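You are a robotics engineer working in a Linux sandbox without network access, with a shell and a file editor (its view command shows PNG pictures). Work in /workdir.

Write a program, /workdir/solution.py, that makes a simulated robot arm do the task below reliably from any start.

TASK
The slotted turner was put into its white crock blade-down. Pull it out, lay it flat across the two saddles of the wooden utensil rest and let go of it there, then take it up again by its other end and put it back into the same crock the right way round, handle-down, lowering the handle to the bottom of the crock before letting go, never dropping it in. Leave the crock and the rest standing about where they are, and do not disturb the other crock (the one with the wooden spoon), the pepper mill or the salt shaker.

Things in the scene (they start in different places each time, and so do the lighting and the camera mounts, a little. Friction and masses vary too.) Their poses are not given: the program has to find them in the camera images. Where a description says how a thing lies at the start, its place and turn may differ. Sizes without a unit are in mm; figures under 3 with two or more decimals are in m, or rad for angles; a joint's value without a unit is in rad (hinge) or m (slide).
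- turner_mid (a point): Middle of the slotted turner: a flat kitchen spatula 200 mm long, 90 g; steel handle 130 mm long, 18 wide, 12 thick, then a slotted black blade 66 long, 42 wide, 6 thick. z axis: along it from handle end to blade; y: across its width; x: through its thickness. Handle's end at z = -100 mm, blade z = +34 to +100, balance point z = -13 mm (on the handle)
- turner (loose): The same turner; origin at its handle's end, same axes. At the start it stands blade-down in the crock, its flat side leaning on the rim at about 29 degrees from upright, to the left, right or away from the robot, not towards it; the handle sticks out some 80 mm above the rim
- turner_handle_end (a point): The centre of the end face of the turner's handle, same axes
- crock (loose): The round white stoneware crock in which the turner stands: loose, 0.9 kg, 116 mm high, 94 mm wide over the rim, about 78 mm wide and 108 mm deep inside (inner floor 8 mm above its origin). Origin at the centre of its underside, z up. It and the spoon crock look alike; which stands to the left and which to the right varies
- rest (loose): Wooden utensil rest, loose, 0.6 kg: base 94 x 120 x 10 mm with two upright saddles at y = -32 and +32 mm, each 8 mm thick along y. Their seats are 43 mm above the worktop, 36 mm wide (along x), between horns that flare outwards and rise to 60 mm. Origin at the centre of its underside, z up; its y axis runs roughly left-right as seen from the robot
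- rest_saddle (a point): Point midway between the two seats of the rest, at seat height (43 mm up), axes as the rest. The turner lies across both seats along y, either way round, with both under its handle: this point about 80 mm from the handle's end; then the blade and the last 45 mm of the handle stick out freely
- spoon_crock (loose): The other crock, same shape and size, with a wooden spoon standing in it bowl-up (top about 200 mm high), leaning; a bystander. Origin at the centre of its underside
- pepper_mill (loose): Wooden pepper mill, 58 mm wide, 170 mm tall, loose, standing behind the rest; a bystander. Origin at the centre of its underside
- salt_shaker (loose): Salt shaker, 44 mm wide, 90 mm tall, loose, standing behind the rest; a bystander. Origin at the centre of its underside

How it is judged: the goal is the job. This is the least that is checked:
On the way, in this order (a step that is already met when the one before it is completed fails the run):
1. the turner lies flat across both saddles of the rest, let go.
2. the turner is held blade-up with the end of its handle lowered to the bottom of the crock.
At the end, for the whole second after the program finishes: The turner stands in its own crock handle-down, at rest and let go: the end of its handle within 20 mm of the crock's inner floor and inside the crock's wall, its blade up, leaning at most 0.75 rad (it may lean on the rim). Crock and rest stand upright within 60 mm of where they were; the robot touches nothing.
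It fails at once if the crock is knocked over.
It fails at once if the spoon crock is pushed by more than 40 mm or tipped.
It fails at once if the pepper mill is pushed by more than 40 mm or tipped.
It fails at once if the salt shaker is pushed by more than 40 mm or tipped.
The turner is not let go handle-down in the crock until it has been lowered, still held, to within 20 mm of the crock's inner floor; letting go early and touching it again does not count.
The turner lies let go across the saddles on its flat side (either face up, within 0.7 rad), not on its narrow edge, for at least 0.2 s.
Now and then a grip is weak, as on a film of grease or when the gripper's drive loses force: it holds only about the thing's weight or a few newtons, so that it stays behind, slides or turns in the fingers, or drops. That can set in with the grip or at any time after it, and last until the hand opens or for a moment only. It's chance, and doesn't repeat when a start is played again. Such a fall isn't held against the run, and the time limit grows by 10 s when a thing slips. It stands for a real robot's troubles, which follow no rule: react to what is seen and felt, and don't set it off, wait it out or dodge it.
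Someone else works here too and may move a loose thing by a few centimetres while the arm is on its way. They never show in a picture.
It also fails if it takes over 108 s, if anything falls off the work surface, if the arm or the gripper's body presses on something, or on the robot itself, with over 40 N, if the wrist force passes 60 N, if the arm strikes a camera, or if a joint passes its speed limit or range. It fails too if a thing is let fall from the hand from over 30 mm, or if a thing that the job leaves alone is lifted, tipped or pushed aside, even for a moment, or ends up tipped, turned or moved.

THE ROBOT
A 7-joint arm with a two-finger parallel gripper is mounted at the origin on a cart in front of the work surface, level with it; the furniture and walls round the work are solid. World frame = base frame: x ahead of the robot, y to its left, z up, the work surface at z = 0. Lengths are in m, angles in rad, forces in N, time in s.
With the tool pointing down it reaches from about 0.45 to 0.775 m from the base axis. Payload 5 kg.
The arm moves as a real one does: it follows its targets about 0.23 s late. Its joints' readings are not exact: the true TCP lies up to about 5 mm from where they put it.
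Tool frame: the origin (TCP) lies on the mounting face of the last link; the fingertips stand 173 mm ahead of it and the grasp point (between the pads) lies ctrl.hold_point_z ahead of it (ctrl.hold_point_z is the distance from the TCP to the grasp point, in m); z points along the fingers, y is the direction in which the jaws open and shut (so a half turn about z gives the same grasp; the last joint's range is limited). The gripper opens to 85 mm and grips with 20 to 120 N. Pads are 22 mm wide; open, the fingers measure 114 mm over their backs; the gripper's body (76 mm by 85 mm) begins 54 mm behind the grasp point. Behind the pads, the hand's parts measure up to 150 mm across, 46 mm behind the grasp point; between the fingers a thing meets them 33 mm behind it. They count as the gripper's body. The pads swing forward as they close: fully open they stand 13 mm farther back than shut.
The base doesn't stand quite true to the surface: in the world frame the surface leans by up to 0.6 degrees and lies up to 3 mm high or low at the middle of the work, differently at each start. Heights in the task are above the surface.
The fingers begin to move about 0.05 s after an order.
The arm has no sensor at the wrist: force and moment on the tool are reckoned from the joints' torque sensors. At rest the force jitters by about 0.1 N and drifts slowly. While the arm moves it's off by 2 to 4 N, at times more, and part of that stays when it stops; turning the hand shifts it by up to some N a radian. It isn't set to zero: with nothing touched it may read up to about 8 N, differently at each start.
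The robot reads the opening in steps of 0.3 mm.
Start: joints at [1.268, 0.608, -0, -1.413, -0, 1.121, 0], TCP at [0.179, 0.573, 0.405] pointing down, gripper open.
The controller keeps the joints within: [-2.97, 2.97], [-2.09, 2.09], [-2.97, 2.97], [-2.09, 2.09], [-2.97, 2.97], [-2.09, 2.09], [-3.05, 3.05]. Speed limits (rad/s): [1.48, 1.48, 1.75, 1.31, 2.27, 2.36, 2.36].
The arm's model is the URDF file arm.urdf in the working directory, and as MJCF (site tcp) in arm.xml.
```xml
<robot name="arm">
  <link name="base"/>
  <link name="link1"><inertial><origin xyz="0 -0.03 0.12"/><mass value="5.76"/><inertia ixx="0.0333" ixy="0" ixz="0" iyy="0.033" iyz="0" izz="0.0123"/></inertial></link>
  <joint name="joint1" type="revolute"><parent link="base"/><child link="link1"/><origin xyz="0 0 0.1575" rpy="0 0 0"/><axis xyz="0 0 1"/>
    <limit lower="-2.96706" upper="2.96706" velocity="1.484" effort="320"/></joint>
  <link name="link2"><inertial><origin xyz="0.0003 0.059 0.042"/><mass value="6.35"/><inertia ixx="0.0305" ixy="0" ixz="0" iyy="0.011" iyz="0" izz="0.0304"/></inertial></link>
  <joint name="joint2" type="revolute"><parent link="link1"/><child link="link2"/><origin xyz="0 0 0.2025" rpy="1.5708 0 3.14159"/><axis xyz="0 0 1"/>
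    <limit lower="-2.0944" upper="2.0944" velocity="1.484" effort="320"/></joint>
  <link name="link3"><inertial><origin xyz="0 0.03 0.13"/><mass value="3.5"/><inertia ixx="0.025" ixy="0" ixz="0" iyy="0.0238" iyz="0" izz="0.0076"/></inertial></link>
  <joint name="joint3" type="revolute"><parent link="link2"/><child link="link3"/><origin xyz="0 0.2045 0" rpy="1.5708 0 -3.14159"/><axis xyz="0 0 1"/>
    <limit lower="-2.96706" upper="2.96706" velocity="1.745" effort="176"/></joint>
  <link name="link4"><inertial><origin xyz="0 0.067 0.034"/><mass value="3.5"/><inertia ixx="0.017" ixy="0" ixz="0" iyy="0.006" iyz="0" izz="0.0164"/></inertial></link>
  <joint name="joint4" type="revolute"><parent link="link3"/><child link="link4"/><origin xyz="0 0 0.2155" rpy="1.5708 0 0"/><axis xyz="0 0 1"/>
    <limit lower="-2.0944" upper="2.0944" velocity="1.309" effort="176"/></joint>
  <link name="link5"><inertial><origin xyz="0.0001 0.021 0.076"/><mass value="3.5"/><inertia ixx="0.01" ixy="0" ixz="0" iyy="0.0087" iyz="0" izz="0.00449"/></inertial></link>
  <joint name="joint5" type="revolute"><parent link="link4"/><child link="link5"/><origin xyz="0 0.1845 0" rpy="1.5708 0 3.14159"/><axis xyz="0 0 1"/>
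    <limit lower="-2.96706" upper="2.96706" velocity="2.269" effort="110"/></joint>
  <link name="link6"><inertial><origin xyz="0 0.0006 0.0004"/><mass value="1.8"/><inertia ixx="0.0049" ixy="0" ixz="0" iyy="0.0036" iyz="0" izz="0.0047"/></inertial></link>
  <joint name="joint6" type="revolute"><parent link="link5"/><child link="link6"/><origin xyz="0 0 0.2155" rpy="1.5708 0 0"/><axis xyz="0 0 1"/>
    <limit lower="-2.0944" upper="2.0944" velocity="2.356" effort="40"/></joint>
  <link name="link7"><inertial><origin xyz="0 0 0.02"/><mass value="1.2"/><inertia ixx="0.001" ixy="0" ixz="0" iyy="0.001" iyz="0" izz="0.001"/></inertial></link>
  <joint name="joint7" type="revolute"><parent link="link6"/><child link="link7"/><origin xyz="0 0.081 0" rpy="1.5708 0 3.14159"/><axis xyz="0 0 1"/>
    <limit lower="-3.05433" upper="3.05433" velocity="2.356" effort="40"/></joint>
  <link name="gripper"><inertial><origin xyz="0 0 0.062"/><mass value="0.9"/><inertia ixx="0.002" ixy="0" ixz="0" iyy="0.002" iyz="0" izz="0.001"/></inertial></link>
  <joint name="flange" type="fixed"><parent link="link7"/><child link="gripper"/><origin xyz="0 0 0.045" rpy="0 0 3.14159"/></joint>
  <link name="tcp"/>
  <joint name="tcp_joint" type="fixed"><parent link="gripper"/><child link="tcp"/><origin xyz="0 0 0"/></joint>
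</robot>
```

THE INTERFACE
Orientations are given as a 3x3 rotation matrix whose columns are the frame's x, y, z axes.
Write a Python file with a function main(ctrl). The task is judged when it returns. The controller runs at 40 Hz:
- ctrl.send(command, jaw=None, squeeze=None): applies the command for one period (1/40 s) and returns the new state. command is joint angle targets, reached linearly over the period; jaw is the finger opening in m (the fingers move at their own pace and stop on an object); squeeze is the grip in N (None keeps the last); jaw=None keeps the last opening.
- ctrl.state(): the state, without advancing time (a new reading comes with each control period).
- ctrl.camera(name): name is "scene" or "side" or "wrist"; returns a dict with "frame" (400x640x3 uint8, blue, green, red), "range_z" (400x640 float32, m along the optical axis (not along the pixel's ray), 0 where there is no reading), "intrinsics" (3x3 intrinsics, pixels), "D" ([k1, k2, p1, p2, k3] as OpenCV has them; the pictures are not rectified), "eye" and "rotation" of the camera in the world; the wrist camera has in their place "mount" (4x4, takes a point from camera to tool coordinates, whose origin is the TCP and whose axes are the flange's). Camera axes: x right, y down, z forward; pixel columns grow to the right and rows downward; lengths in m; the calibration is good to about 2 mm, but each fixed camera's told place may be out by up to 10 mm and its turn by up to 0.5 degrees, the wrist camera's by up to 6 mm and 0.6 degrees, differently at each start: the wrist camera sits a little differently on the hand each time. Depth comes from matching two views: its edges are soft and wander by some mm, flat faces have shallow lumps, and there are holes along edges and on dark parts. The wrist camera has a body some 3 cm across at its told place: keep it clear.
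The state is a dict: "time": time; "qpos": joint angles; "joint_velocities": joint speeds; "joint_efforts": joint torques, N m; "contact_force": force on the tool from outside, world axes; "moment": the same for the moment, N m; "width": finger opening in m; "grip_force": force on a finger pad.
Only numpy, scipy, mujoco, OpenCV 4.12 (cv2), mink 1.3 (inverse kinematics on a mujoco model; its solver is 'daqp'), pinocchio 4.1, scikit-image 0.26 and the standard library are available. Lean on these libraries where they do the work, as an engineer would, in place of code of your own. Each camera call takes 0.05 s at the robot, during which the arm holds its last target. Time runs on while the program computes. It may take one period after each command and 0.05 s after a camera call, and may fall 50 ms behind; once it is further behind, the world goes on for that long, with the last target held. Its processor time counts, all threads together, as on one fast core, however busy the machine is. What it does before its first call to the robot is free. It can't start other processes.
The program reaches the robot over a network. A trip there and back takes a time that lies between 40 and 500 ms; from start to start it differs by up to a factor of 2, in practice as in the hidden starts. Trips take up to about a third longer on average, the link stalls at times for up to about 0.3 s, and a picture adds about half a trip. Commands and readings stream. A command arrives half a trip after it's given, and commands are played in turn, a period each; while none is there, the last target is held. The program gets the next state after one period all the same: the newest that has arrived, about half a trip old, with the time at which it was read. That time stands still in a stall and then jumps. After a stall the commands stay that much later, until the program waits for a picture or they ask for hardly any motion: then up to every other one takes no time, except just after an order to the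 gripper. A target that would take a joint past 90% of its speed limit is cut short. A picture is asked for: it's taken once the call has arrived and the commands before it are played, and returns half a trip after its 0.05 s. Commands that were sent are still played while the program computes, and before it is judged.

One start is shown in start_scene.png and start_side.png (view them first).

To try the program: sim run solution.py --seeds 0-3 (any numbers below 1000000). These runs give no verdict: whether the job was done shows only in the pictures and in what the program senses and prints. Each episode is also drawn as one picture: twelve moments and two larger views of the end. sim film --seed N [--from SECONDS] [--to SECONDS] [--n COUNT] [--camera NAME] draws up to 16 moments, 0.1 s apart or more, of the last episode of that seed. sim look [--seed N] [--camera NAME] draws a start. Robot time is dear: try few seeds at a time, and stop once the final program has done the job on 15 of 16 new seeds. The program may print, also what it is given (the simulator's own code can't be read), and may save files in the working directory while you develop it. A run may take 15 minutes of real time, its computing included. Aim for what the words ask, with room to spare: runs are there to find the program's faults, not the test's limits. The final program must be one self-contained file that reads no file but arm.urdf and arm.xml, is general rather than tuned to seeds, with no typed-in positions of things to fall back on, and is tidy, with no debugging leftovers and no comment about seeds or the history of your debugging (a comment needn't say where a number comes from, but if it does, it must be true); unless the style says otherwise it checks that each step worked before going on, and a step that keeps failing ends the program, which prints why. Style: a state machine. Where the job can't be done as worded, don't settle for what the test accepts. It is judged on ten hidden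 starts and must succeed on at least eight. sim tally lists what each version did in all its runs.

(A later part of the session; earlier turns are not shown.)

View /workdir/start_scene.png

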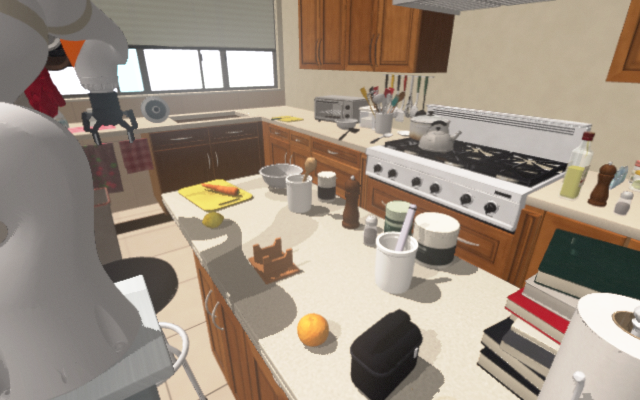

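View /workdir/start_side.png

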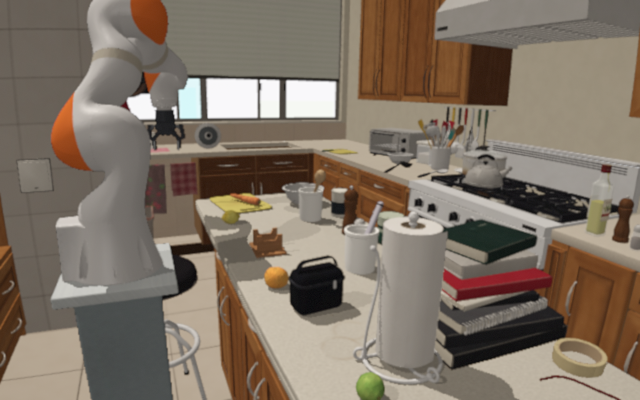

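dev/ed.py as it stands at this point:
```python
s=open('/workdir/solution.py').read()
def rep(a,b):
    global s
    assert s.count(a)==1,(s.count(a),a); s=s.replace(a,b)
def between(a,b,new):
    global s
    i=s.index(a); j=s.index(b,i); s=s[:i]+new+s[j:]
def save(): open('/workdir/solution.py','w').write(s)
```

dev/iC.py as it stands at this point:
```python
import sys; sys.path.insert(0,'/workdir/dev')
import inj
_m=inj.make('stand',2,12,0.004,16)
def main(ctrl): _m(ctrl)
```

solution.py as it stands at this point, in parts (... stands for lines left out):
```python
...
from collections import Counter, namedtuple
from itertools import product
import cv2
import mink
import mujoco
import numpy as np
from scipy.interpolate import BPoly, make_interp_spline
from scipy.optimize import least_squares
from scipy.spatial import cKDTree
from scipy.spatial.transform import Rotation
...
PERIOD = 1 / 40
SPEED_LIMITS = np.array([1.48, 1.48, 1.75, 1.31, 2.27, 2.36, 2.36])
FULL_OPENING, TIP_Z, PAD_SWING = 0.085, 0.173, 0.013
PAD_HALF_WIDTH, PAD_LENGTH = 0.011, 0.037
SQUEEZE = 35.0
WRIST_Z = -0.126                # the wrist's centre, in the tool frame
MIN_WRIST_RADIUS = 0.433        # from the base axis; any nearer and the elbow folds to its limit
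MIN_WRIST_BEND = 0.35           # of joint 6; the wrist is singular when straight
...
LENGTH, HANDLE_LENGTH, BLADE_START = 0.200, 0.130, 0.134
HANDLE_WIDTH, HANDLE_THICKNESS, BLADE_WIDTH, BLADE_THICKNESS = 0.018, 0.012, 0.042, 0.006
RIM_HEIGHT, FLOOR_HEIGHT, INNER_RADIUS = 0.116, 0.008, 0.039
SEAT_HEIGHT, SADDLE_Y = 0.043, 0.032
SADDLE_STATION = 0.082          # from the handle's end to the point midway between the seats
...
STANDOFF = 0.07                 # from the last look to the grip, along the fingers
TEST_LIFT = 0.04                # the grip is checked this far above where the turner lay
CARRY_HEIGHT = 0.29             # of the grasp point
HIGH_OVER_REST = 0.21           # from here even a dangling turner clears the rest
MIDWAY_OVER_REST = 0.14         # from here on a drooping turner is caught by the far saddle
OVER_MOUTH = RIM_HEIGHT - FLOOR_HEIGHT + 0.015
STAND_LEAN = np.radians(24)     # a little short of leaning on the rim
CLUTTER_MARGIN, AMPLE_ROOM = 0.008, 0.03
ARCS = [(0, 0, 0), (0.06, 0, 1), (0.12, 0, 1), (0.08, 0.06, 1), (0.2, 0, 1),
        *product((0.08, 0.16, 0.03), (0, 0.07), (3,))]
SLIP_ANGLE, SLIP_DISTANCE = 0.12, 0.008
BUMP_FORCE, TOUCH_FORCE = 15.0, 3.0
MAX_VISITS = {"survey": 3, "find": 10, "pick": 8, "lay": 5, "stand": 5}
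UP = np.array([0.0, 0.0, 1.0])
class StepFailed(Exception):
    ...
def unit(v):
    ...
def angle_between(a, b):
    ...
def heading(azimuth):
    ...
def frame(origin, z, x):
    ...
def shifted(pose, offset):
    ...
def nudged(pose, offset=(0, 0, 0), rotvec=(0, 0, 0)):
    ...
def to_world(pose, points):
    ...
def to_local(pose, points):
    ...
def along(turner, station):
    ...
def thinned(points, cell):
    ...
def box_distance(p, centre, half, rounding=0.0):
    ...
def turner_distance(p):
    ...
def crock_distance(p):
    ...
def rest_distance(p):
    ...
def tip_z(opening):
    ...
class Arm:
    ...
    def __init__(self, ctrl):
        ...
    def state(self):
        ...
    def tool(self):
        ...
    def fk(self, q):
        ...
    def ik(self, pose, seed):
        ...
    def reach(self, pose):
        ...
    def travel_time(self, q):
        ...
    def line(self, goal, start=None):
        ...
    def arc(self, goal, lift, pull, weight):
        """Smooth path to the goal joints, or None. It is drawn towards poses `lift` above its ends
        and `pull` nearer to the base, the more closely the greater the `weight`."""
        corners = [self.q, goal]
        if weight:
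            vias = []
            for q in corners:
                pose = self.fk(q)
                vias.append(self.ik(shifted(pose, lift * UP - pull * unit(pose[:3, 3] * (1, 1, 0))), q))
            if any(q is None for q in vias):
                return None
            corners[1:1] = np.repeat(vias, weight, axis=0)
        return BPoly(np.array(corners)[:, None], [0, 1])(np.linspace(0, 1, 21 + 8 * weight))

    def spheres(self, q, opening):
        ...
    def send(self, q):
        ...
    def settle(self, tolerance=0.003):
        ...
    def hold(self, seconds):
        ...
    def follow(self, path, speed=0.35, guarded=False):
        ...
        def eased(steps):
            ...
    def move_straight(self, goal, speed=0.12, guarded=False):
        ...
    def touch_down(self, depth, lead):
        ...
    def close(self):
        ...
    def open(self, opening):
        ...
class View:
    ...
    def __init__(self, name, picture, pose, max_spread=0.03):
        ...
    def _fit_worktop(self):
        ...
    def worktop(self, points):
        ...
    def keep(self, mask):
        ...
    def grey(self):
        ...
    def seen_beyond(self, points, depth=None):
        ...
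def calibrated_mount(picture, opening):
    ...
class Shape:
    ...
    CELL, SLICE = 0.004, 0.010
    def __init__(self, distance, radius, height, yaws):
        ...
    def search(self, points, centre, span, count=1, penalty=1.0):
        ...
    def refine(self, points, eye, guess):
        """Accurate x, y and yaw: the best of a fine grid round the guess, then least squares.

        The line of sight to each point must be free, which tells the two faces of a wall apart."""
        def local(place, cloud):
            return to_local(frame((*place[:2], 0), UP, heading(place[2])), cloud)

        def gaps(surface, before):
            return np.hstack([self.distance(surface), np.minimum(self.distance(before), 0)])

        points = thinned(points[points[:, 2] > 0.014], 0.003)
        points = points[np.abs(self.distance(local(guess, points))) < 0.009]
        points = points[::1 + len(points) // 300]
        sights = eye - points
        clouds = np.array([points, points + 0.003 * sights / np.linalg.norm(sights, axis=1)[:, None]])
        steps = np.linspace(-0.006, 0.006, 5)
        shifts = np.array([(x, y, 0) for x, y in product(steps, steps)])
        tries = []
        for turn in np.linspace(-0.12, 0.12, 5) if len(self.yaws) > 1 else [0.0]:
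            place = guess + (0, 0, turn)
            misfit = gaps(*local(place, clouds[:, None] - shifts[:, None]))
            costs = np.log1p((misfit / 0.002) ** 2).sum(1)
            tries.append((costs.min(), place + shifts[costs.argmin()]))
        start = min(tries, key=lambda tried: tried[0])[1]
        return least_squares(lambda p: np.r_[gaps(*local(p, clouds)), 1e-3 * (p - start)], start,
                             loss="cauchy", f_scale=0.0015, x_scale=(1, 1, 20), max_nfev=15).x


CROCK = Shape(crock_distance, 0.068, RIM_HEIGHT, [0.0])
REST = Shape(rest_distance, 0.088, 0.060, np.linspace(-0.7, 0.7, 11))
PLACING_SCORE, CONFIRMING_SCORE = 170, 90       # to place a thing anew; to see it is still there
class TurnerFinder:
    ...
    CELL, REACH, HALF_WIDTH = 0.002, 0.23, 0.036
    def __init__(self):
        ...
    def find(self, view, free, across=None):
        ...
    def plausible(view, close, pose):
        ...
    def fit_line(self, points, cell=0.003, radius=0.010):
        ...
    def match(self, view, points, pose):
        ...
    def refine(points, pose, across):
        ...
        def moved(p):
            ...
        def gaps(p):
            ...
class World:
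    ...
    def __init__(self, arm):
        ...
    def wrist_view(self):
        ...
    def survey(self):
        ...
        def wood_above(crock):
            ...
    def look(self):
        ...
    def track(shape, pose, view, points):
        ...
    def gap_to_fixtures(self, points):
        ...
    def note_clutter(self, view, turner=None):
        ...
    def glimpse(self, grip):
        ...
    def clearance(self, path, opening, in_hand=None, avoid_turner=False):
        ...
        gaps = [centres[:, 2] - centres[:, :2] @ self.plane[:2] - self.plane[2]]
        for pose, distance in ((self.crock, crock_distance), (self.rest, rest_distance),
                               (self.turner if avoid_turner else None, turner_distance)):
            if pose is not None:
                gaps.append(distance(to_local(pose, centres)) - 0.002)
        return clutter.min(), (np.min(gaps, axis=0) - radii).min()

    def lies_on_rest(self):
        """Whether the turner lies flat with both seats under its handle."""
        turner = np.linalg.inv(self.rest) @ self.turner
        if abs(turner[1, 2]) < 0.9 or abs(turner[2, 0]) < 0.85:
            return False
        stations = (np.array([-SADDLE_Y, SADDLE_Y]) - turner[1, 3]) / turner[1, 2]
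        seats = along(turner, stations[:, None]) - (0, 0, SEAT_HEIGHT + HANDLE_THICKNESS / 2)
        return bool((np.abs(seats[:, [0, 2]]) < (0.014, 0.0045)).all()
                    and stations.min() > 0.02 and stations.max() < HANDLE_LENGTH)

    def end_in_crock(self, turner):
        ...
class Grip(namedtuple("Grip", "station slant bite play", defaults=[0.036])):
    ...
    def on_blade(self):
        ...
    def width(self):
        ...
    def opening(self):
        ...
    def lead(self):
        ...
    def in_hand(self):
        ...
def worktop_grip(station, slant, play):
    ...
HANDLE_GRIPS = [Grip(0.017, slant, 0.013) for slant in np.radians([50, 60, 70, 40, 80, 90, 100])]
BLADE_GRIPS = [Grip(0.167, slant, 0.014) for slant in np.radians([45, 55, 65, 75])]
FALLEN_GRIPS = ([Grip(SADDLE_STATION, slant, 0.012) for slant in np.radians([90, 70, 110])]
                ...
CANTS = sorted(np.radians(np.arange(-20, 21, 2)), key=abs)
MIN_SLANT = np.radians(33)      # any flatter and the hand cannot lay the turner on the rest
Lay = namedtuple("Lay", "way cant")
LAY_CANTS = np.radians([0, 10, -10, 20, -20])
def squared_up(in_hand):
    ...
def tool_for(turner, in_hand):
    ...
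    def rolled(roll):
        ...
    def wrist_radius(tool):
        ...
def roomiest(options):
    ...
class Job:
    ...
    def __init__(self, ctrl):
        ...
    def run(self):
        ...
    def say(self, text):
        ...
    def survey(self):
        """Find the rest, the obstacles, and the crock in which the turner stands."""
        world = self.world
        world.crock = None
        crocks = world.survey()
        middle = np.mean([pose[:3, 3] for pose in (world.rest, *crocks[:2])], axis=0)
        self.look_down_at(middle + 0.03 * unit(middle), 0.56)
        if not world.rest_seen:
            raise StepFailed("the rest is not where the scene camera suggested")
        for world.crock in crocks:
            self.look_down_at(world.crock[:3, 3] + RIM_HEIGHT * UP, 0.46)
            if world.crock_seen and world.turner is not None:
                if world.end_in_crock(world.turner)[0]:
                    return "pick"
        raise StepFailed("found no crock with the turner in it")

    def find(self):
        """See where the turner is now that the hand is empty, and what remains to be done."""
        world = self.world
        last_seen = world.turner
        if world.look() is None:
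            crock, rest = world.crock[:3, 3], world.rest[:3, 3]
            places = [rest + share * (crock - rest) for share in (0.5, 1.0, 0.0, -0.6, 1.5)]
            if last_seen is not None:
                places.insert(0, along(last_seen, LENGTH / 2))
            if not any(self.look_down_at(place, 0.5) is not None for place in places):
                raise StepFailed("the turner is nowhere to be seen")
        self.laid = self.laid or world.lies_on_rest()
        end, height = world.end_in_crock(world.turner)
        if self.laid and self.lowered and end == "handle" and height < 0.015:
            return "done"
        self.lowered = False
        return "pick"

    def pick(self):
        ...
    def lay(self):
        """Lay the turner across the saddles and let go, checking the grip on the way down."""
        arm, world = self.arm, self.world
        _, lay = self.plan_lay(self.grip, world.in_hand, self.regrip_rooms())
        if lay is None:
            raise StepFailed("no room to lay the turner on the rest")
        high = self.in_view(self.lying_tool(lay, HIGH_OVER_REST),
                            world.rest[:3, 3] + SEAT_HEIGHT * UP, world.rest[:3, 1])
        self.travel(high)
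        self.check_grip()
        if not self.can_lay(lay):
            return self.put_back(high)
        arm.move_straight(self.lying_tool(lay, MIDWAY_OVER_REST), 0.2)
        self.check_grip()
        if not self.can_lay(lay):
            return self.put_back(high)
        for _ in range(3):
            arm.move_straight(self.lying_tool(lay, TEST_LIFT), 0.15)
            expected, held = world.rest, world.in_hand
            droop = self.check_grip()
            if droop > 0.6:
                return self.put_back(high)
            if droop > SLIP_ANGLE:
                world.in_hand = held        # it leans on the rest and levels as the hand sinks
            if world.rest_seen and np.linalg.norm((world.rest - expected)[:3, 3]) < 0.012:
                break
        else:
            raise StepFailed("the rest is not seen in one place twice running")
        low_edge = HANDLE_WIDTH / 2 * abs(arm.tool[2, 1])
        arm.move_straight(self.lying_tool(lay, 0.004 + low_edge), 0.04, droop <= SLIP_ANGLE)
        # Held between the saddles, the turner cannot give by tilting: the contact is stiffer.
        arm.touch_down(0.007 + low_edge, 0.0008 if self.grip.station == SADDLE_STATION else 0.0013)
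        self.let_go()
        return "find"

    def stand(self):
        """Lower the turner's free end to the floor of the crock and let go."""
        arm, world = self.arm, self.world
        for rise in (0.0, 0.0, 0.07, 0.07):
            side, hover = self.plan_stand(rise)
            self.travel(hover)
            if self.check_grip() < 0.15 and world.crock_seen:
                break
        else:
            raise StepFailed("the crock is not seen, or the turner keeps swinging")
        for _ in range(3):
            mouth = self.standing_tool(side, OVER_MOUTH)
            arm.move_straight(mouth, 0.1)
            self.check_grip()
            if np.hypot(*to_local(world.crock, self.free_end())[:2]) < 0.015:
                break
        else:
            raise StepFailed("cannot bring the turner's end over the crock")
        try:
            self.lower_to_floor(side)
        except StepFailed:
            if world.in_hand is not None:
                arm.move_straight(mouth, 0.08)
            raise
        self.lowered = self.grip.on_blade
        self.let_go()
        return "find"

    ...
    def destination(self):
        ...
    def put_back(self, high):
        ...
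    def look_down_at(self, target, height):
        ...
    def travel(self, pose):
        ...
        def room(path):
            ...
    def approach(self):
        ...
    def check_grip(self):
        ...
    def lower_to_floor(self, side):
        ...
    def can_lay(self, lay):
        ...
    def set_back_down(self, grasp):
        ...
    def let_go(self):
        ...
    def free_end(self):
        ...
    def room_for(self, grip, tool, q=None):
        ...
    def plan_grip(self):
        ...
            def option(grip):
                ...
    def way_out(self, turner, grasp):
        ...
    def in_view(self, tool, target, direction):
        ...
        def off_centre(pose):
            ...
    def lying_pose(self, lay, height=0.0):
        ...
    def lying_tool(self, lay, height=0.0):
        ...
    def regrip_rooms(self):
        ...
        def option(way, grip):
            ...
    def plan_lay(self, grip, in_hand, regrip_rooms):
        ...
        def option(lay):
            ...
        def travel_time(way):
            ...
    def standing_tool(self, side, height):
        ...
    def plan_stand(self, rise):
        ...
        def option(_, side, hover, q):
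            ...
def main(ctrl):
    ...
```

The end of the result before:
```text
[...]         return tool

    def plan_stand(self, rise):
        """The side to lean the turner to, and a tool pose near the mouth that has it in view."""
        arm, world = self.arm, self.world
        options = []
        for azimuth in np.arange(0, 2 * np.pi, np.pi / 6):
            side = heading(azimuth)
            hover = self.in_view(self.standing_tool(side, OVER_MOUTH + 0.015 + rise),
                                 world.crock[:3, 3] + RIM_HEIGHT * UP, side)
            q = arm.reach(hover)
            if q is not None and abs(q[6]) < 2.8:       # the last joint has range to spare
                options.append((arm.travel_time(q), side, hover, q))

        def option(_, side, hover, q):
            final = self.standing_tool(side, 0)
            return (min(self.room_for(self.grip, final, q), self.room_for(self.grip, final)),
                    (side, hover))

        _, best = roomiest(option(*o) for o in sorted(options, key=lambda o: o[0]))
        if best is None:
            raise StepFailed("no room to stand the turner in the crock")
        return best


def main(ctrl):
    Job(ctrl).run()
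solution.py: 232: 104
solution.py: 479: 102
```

```bash
cd /workdir; python - <<'E'
import sys; sys.path.insert(0,'dev')
from ed import *
rep('''                vias.append(self.ik(shifted(pose, lift * UP - pull * unit(pose[:3, 3] * (1, 1, 0))), q))
''','''                outward = unit(pose[:3, 3] * (1, 1, 0))
                vias.append(self.ik(shifted(pose, lift * UP - pull * outward), q))
''')
rep('''        sights = eye - points
        clouds = np.array([points, points + 0.003 * sights / np.linalg.norm(sights, axis=1)[:, None]])
''','''        sights = (eye - points) / np.linalg.norm(eye - points, axis=1)[:, None]
        clouds = np.array([points, points + 0.003 * sights])
''')
rep("ARCS = [","# Shapes of a free move, quickest first: (lift, pull, weight) as in Arm.arc.\nARCS = [")
between("        for world.crock in crocks:","        raise StepFailed(\"found no crock",'''        for crock in crocks:
            world.crock = crock
            turner = self.look_down_at(crock[:3, 3] + RIM_HEIGHT * UP, 0.46)
            if world.crock_seen and turner is not None and world.end_in_crock(turner)[0]:
                return "pick"
            world.crock = None
            world.look()        # note this one among the obstacles
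''')
rep('''    def lies_on_rest(self):
        """Whether the turner lies flat with both seats under its handle."""
        turner = np.linalg.inv(self.rest) @ self.turner
''','''    def lies_on_rest(self, turner):
        """Whether the turner lies flat with both seats under its handle."""
        turner = np.linalg.inv(self.rest) @ turner
''')
rep("world.lies_on_rest()","world.lies_on_rest(world.turner)")
rep('''        arm.touch_down(0.007 + low_edge, 0.0008 if self.grip.station == SADDLE_STATION else 0.0013)
''','''        lead = 0.0008 if self.grip.station == SADDLE_STATION else 0.0013
        if not arm.touch_down(0.007 + low_edge, lead):
            self.check_grip()
            if not world.lies_on_rest(arm.tool @ world.in_hand):
                arm.move_straight(shifted(arm.tool, MIDWAY_OVER_REST * UP))
                raise StepFailed("the turner did not come down on the saddles")
''')
rep("if self.check_grip() < 0.15 and","if self.check_grip() < SLIP_ANGLE and")
save()
E
timeout 200 python dev/mock.py 0 40 | tail -2;  sim run dev/iC.py --seeds 9; sim run dev/rec.py --seeds 11-13
```

```text
ok 39 40 clutter pct [0.012 0.019 0.028 0.037 0.041 0.046] v 0.7392362967575801 t [43.35  47.925] cpu [0.219 1.584]
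Counter({(17, 50): 32, (167, 45): 24, (167, 75): 6, (167, 55): 5, (167, 65): 4, (17, 60): 3, (17, 80): 2, (17, 70): 2})
seed 9: ran (20.39 s, 1.96 s of it while the program computed)
  peaks (forces smoothed over 0.04 s; joint_speed as a share of its limit): {'wrist_N': 3.39, 'joint_speed': 0.7}
  printed:
       0.0 s  survey
       look 0 t=4.0 ['R318'] C None R [480.8  66.3  -2.9] -6.5 None w=85.1 g=0
       look 1 t=6.2 ['C456', 'R216'] C [ 595.  -236.1   -1.6] R [478.7  64.3  -2.9] -6.9 free o=[ 641.4 -180.6  184.3] ax=[-0.32, -0.37, -0.87] roll=-0.02 w=85.1 g=0
       6.3 s  pick
       look 2 t=8.8 ['C360', 'R24'] C [ 590.3 -239.2   -0.9] R [478.7  64.3  -2.9] -6.9 free o=[ 640.3 -180.5  186.2] ax=[-0.33, -0.38, -0.87] roll=0.06 w=53.9 g=0
       look 3 t=12.8 ['C76', 'R94'] C [ 590.3 -239.2   -0.9] R [478.7  64.3  -3.3] -6.9 held a=69.6 yawy=1.1 gp=[-5.4 -1.5 10.4] w=17.6 g=36
      13.4 s  lay
       look 4 t=16.2 ['R351'] C [ 590.3 -239.2   -0.9] R [474.6  64.6  -2.2] -7.4 held a=69.6 yawy=1.1 gp=[-5.6 -1.3 13.6] w=17.6 g=36
       look 5 t=17.9 ['R270'] C [ 590.3 -239.2   -0.9] R [475.3  64.8  -2.4] -8.3 held a=-110.4 yawy=-0.2 gp=[ -5.5   1.  146. ] w=17.6 g=36
      18.1 s  slip: turned 180 degrees, slid 132 mm
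      18.1 s  the turner hangs too steeply to be laid: back into the crock with it
      18.6 s  stand
      18.7 s  stand failed: no room to stand the turner in the crock
      18.7 s  stand
      18.7 s  stand failed: no room to stand the turner in the crock
      18.7 s  stand
      18.8 s  stand failed: no room to stand the turner in the crock
      18.8 s  stand
      18.9 s  stand failed: no room to stand the turner in the crock
      18.9 s  stand
      19.0 s  stand failed: no room to stand the turner in the crock
      19.0 s  giving up: stand has been tried 5 times
    /workdir/dev/data/r_0.1124.pkl Grip(station=0.017, slant=np.float64(1.2217304763960306), bite=0.013, play=0.036)
seed 9 drawn, picture: /workdir/pics/film_27_9.png
1 run
seed 11: ran (55.21 s, 2.3 s of it while the program computed)
  peaks (forces smoothed over 0.04 s; joint_speed as a share of its limit): {'wrist_N': 13.52, 'joint_speed': 0.71}
  printed:
       0.0 s  survey
       look 0 t=4.0 ['R331'] C None R [432.1  28.   -4.5] 15.4 None w=85.1 g=0
       look 1 t=6.2 ['C408', 'R209'] C [562.1 287.6  -5.2] R [434.   29.7  -4.5] 17.6 free o=[562.2 215.8 180.2] ax=[-0.01, 0.48, -0.88] roll=0.01 w=85.1 g=0
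       6.3 s  pick
       look 2 t=8.5 ['C523', 'R315'] C [559.4 289.3  -5.8] R [433.5  29.7  -6.7] 16.4 free o=[559.5 214.9 179.2] ax=[0.02, 0.49, -0.87] roll=0.02 w=53.9 g=0
       look 3 t=12.6 ['C383', 'R373'] C [559.5 289.4  -5.5] R [433.7  29.9  -6.5] 16.6 held a=50.0 yawy=-1.4 gp=[ 4.5 -0.8 13.5] w=17.3 g=35
      13.2 s  lay
       look 4 t=17.6 ['C339', 'R162'] C [554.9 288.9  -8.9] R [433.7  29.9  -6.8] 16.6 held a=50.0 yawy=0.3 gp=[ 4.7  1.6 13.6] w=17.3 g=35
       look 5 t=19.5 ['R104'] C [554.9 288.9  -8.9] R [433.7  29.9  -6.2] 16.6 held a=50.1 yawy=0.7 gp=[ 4.7  0.  13.1] w=17.3 g=35
       look 6 t=21.4 ['R253'] C [554.9 288.9  -8.9] R [427.6  29.4  -6.3] 15.6 held a=50.0 yawy=-1.6 gp=[ 4.6 -0.9 13.1] w=17.3 g=35
       touch True after 4.6 mm [ 0.   0.1  0.1  0.  -0.   0.  -0.2 -0.  -0.3 -0.2 -0.4 -0.4 -0.3 -0.2 -0.   0.1 -0.1  0.  -0.3 -0.6 -0.7 -0.1  2.4  5.2  8.2 11.4 13.9  9.2]
      26.9 s  find
       look 7 t=28.0 ['R265'] C [554.9 288.9  -8.9] R [426.7  29.5  -6.5] 15.7 free o=[404.5 109.6  42. ] ax=[0.26, -0.97, 0.0] roll=-0.01 w=53.9 g=0
      28.1 s  pick
       look 8 t=33.9 ['R288'] C [554.9 288.9  -8.9] R [432.1  29.6  -4.6] 15.8 free o=[410.2 107.7  43.7] ax=[0.27, -0.96, 0.0] roll=-0.02 w=78.0 g=0
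       look 9 t=37.9 ['R299'] C [554.9 288.9  -8.9] R [431.4  29.4  -4.7] 16.0 held a=64.8 yawy=1.6 gp=[ -3.2   2.4 170.2] w=40.9 g=39
      39.0 s  stand
       look 10 t=41.8 ['C349'] C [558.6 289.2  -5.7] R [431.4  29.4  -4.7] 16.0 held a=64.9 yawy=1.7 gp=[ -2.9   2.6 168.6] w=40.9 g=39
       look 11 t=44.2 [] C [558.6 289.2  -5.7] R [431.4  29.4  -4.7] 16.0 held a=64.9 yawy=1.4 gp=[ -2.9   2.1 170.2] w=40.9 g=39
       look 12 t=46.9 ['C414'] C [557.2 285.8  -5.9] R [431.4  29.4  -4.7] 16.0 held a=65.0 yawy=-1.6 gp=[ -2.9  -0.3 169.1] w=40.9 g=39
       touch True after 6.0 mm [ 0.  -0.1  0.   0.1  0.1  0.3  0.2  0.6  0.8  0.7  1.   0.9  0.6  0.4  0.5  0.6  0.7  0.3  0.9  1.8  3.   4.4  5.8  6.8  4.8]
       look 13 t=51.1 ['C561'] C [557.2 285.6  -5.8] R [431.4  29.4  -4.7] 16.0 held a=65.4 yawy=0.5 gp=[ -2.9   0.9 168.5] w=40.9 g=39
      52.4 s  find
       look 14 t=53.5 ['C539'] C [557.7 287.2  -5.8] R [431.4  29.4  -4.7] 16.0 free o=[528.9 289.2   4.6] ax=[0.52, -0.03, 0.86] roll=-0.04 w=78.0 g=0
      53.7 s  done: the turner stands handle-down in its crock
    /workdir/dev/data/r_0.0996.pkl Grip(station=0.167, slant=np.float64(1.1344640137963142), bite=0.014, play=0.036)
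seed 12: ran (51.62 s, 2.52 s of it while the program computed)
  peaks (forces smoothed over 0.04 s; joint_speed as a share of its limit): {'wrist_N': 12.9, 'joint_speed': 0.71}
  printed:
       0.0 s  survey
       look 0 t=4.1 ['R321'] C None R [484.   29.   -0.9] 3.2 None w=85.1 g=0
       look 1 t=6.2 ['C505', 'R236'] C [ 572.2 -237.4    0.8] R [484.   27.5   1.1] 3.4 free o=[ 602.3 -301.2  186.2] ax=[-0.21, 0.44, -0.87] roll=0.05 w=85.1 g=0
       6.4 s  pick
       look 2 t=9.6 ['C490'] C [ 566.7 -237.5    0.6] R [484.   27.5   1.1] 3.4 free o=[ 598.8 -303.2  185.7] ax=[-0.21, 0.44, -0.87] roll=-0.00 w=53.9 g=0
       look 3 t=13.4 ['C306'] C [ 567.1 -237.1    0.7] R [484.   27.5   1.1] 3.4 held a=50.2 yawy=1.5 gp=[-4.2 -1.3 15.9] w=17.3 g=38
      14.0 s  lay
       look 4 t=16.0 ['R140'] C [ 567.1 -237.1    0.7] R [484.   27.5  -0.2] 3.4 held a=50.2 yawy=1.2 gp=[-4.2 -0.5 15.4] w=17.3 g=38
       look 5 t=17.9 ['R100'] C [ 567.1 -237.1    0.7] R [484.   27.5  -0.6] 3.4 held a=50.2 yawy=0.8 gp=[-4.4 -0.1 16. ] w=17.3 g=38
       look 6 t=19.7 ['R212'] C [ 567.1 -237.1    0.7] R [483.4  24.8  -0.9] 3.8 held a=50.2 yawy=1.0 gp=[-4.4 -0.4 15.4] w=17.3 g=38
       touch True after 4.2 mm [ 0.   0.2  0.4  0.5  0.5  0.7  0.5  0.4  0.5  0.4  0.6  0.5  0.3  0.3 -0.  -0.2  0.2  0.3  0.2  1.   3.6  7.1 10.7 14.2 10. ]
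      24.8 s  find
       look 7 t=25.8 ['R296'] C [ 567.1 -237.1    0.7] R [483.4  24.7  -0.5] 3.8 free o=[489.8 -55.3  48.2] ax=[-0.08, 1.0, 0.0] roll=0.02 w=53.9 g=0
      26.0 s  pick
       look 8 t=31.7 ['R220'] C [ 567.1 -237.1    0.7] R [481.9  25.9  -3.1] 3.5 free o=[485.  -52.4  45.9] ax=[-0.05, 1.0, -0.0] roll=0.00 w=78.0 g=0
       look 9 t=35.5 ['R245'] C [ 567.1 -237.1    0.7] R [481.9  25.7  -2.6] 3.7 held a=44.8 yawy=-1.9 gp=[  1.7   2.4 171.3] w=41.2 g=40
      36.7 s  stand
       look 10 t=39.3 ['C422'] C [ 568.5 -240.8    1.2] R [481.9  25.7  -2.6] 3.7 held a=44.9 yawy=0.3 gp=[ -1.7  -0.1 171.5] w=41.2 g=40
       look 11 t=41.1 ['C193'] C [ 568.6 -240.4    0.7] R [481.9  25.7  -2.6] 3.7 held a=44.9 yawy=-0.4 gp=[ -1.6   0.8 171.5] w=41.2 g=40
       look 12 t=43.7 ['C565'] C [ 567.5 -240.5    0.8] R [481.9  25.7  -2.6] 3.7 held a=44.9 yawy=1.2 gp=[ -1.6   2.1 172.1] w=41.2 g=40
       touch True after 6.4 mm [ 0.  -0.2 -0.5 -0.6 -0.6 -0.4 -0.4 -0.4 -0.3 -0.2 -0.4 -0.4 -0.3 -0.1 -0.5 -0.5 -0.1  0.3  0.5  0.9  3.3  4.9  6.5  8.4  4.2]
       look 13 t=47.5 ['C623'] C [ 567.4 -240.4    0.9] R [481.9  25.7  -2.6] 3.7 held a=45.2 yawy=0.2 gp=[ -1.6  -0.  170.5] w=41.2 g=40
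      48.8 s  find
       look 14 t=49.9 ['C575'] C [ 568.3 -240.6    1.2] R [481.9  25.7  -2.6] 3.7 free o=[ 541.  -242.3   13. ] ax=[0.5, 0.02, 0.86] roll=0.07 w=78.0 g=0
      50.1 s  done: the turner stands handle-down in its crock
    /workdir/dev/data/r_0.1273.pkl Grip(station=0.167, slant=np.float64(0.7853981633974483), bite=0.014, play=0.036)
seed 13: ran (54.09 s, 2.63 s of it while the program computed)
  peaks (forces smoothed over 0.04 s; joint_speed as a share of its limit): {'wrist_N': 10.65, 'joint_speed': 0.71}
  printed:
       0.0 s  survey
       look 0 t=4.1 ['R335'] C None R [442.   48.6  -2. ] 6.2 None w=85.1 g=0
       look 1 t=6.2 ['C472', 'R269'] C [ 548.9 -146.2   -1.8] R [440.   48.4  -1.7] 5.5 free o=[ 602.6 -193.4  184.2] ax=[-0.36, 0.32, -0.88] roll=0.01 w=85.1 g=0
       6.4 s  pick
       look 2 t=9.9 ['C512', 'R0'] C [ 543.2 -143.7   -1.6] R [440.   48.4  -1.7] 5.5 free o=[ 599.9 -193.9  182.4] ax=[-0.37, 0.33, -0.87] roll=0.00 w=53.9 g=0
       look 3 t=14.1 ['C324'] C [ 543.3 -143.9   -1.4] R [440.   48.4  -1.7] 5.5 held a=50.1 yawy=0.2 gp=[-4.5 -1.3 14.2] w=17.3 g=38
      14.7 s  lay
       look 4 t=16.7 ['C50', 'R189'] C [ 543.3 -143.9   -1.4] R [440.6  51.3   1.5] 2.9 held a=50.0 yawy=0.5 gp=[-4.4 -1.2 15.4] w=17.3 g=38
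       look 5 t=18.7 ['R116'] C [ 543.3 -143.9   -1.4] R [440.6  51.3   0.3] 2.9 held a=50.2 yawy=0.4 gp=[-4.7 -1.6 14.7] w=17.3 g=38
       look 6 t=20.6 ['R220'] C [ 543.3 -143.9   -1.4] R [438.6  49.9   0.2] 4.4 held a=50.0 yawy=0.7 gp=[-4.4 -1.7 14.1] w=17.3 g=38
       touch True after 4.2 mm [ 0.   0.4  0.6  0.6  0.7  0.7  0.7  0.8  0.6  0.4  0.4  0.2  0.4  0.5  0.5  0.4  0.2  0.4  0.6  1.   1.3  2.   3.1  4.   4.7  8.2 10.7]
      26.0 s  find
       look 7 t=27.2 ['C0', 'R302'] C [ 543.3 -143.9   -1.4] R [438.9  50.    0.9] 4.5 free o=[447.3 -30.4  49.1] ax=[-0.09, 1.0, 0.01] roll=-0.01 w=53.9 g=0
      27.4 s  pick
       look 8 t=33.3 ['C0', 'R223'] C [ 543.3 -143.9   -1.4] R [434.6  48.4  -1.2] 4.5 free o=[439.7 -30.   47.9] ax=[-0.06, 1.0, -0.0] roll=-0.03 w=78.0 g=0
       look 9 t=37.3 ['R256'] C [ 543.3 -143.9   -1.4] R [435.2  48.5  -1.3] 4.5 held a=44.7 yawy=0.9 gp=[  2.1  -2.5 169.9] w=41.2 g=39
      38.4 s  stand
       look 10 t=41.2 ['C421', 'R0'] C [ 543.1 -145.8   -1.5] R [435.2  48.5  -1.3] 4.5 held a=44.8 yawy=1.0 gp=[ -1.9   2.4 169.8] w=41.2 g=39
       look 11 t=43.1 ['C231', 'R0'] C [ 543.4 -146.2   -1.4] R [435.2  48.5  -1.3] 4.5 held a=44.7 yawy=0.9 gp=[ -1.8   0.6 170.8] w=41.2 g=39
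       look 12 t=45.8 ['C595', 'R0'] C [ 543.  -146.8   -1.4] R [435.2  48.5  -1.3] 4.5 held a=44.7 yawy=0.9 gp=[ -1.8   2.4 171.8] w=41.2 g=39
       touch True after 6.2 mm [ 0.   0.3  0.4  0.2  0.1  0.3  0.3  0.  -0.   0.2  0.5  0.6  0.8  0.8  0.7  0.5  0.6  0.5  0.9  0.9  1.8  3.8  6.   8.1 10.1  8.5]
       look 13 t=49.9 ['C646', 'R0'] C [ 543.  -147.1   -1.4] R [435.2  48.5  -1.3] 4.5 held a=45.2 yawy=0.9 gp=[ -1.9   2.  172.4] w=41.2 g=39
      51.2 s  find
       look 14 t=52.4 ['C590', 'R0'] C [ 543.3 -146.4   -1.4] R [435.2  48.5  -1.3] 4.5 free o=[ 516.2 -145.7   11.2] ax=[0.51, -0.02, 0.86] roll=-0.03 w=78.0 g=0
      52.6 s  done: the turner stands handle-down in its crock
    /workdir/dev/data/r_0.1204.pkl Grip(station=0.167, slant=np.float64(0.7853981633974483), bite=0.014, play=0.036)
seed 11 drawn, picture: /workdir/pics/film_30_11.png
seed 12 drawn, picture: /workdir/pics/film_30_12.png
seed 13 drawn, picture: /workdir/pics/film_30_13.png
3 run
```

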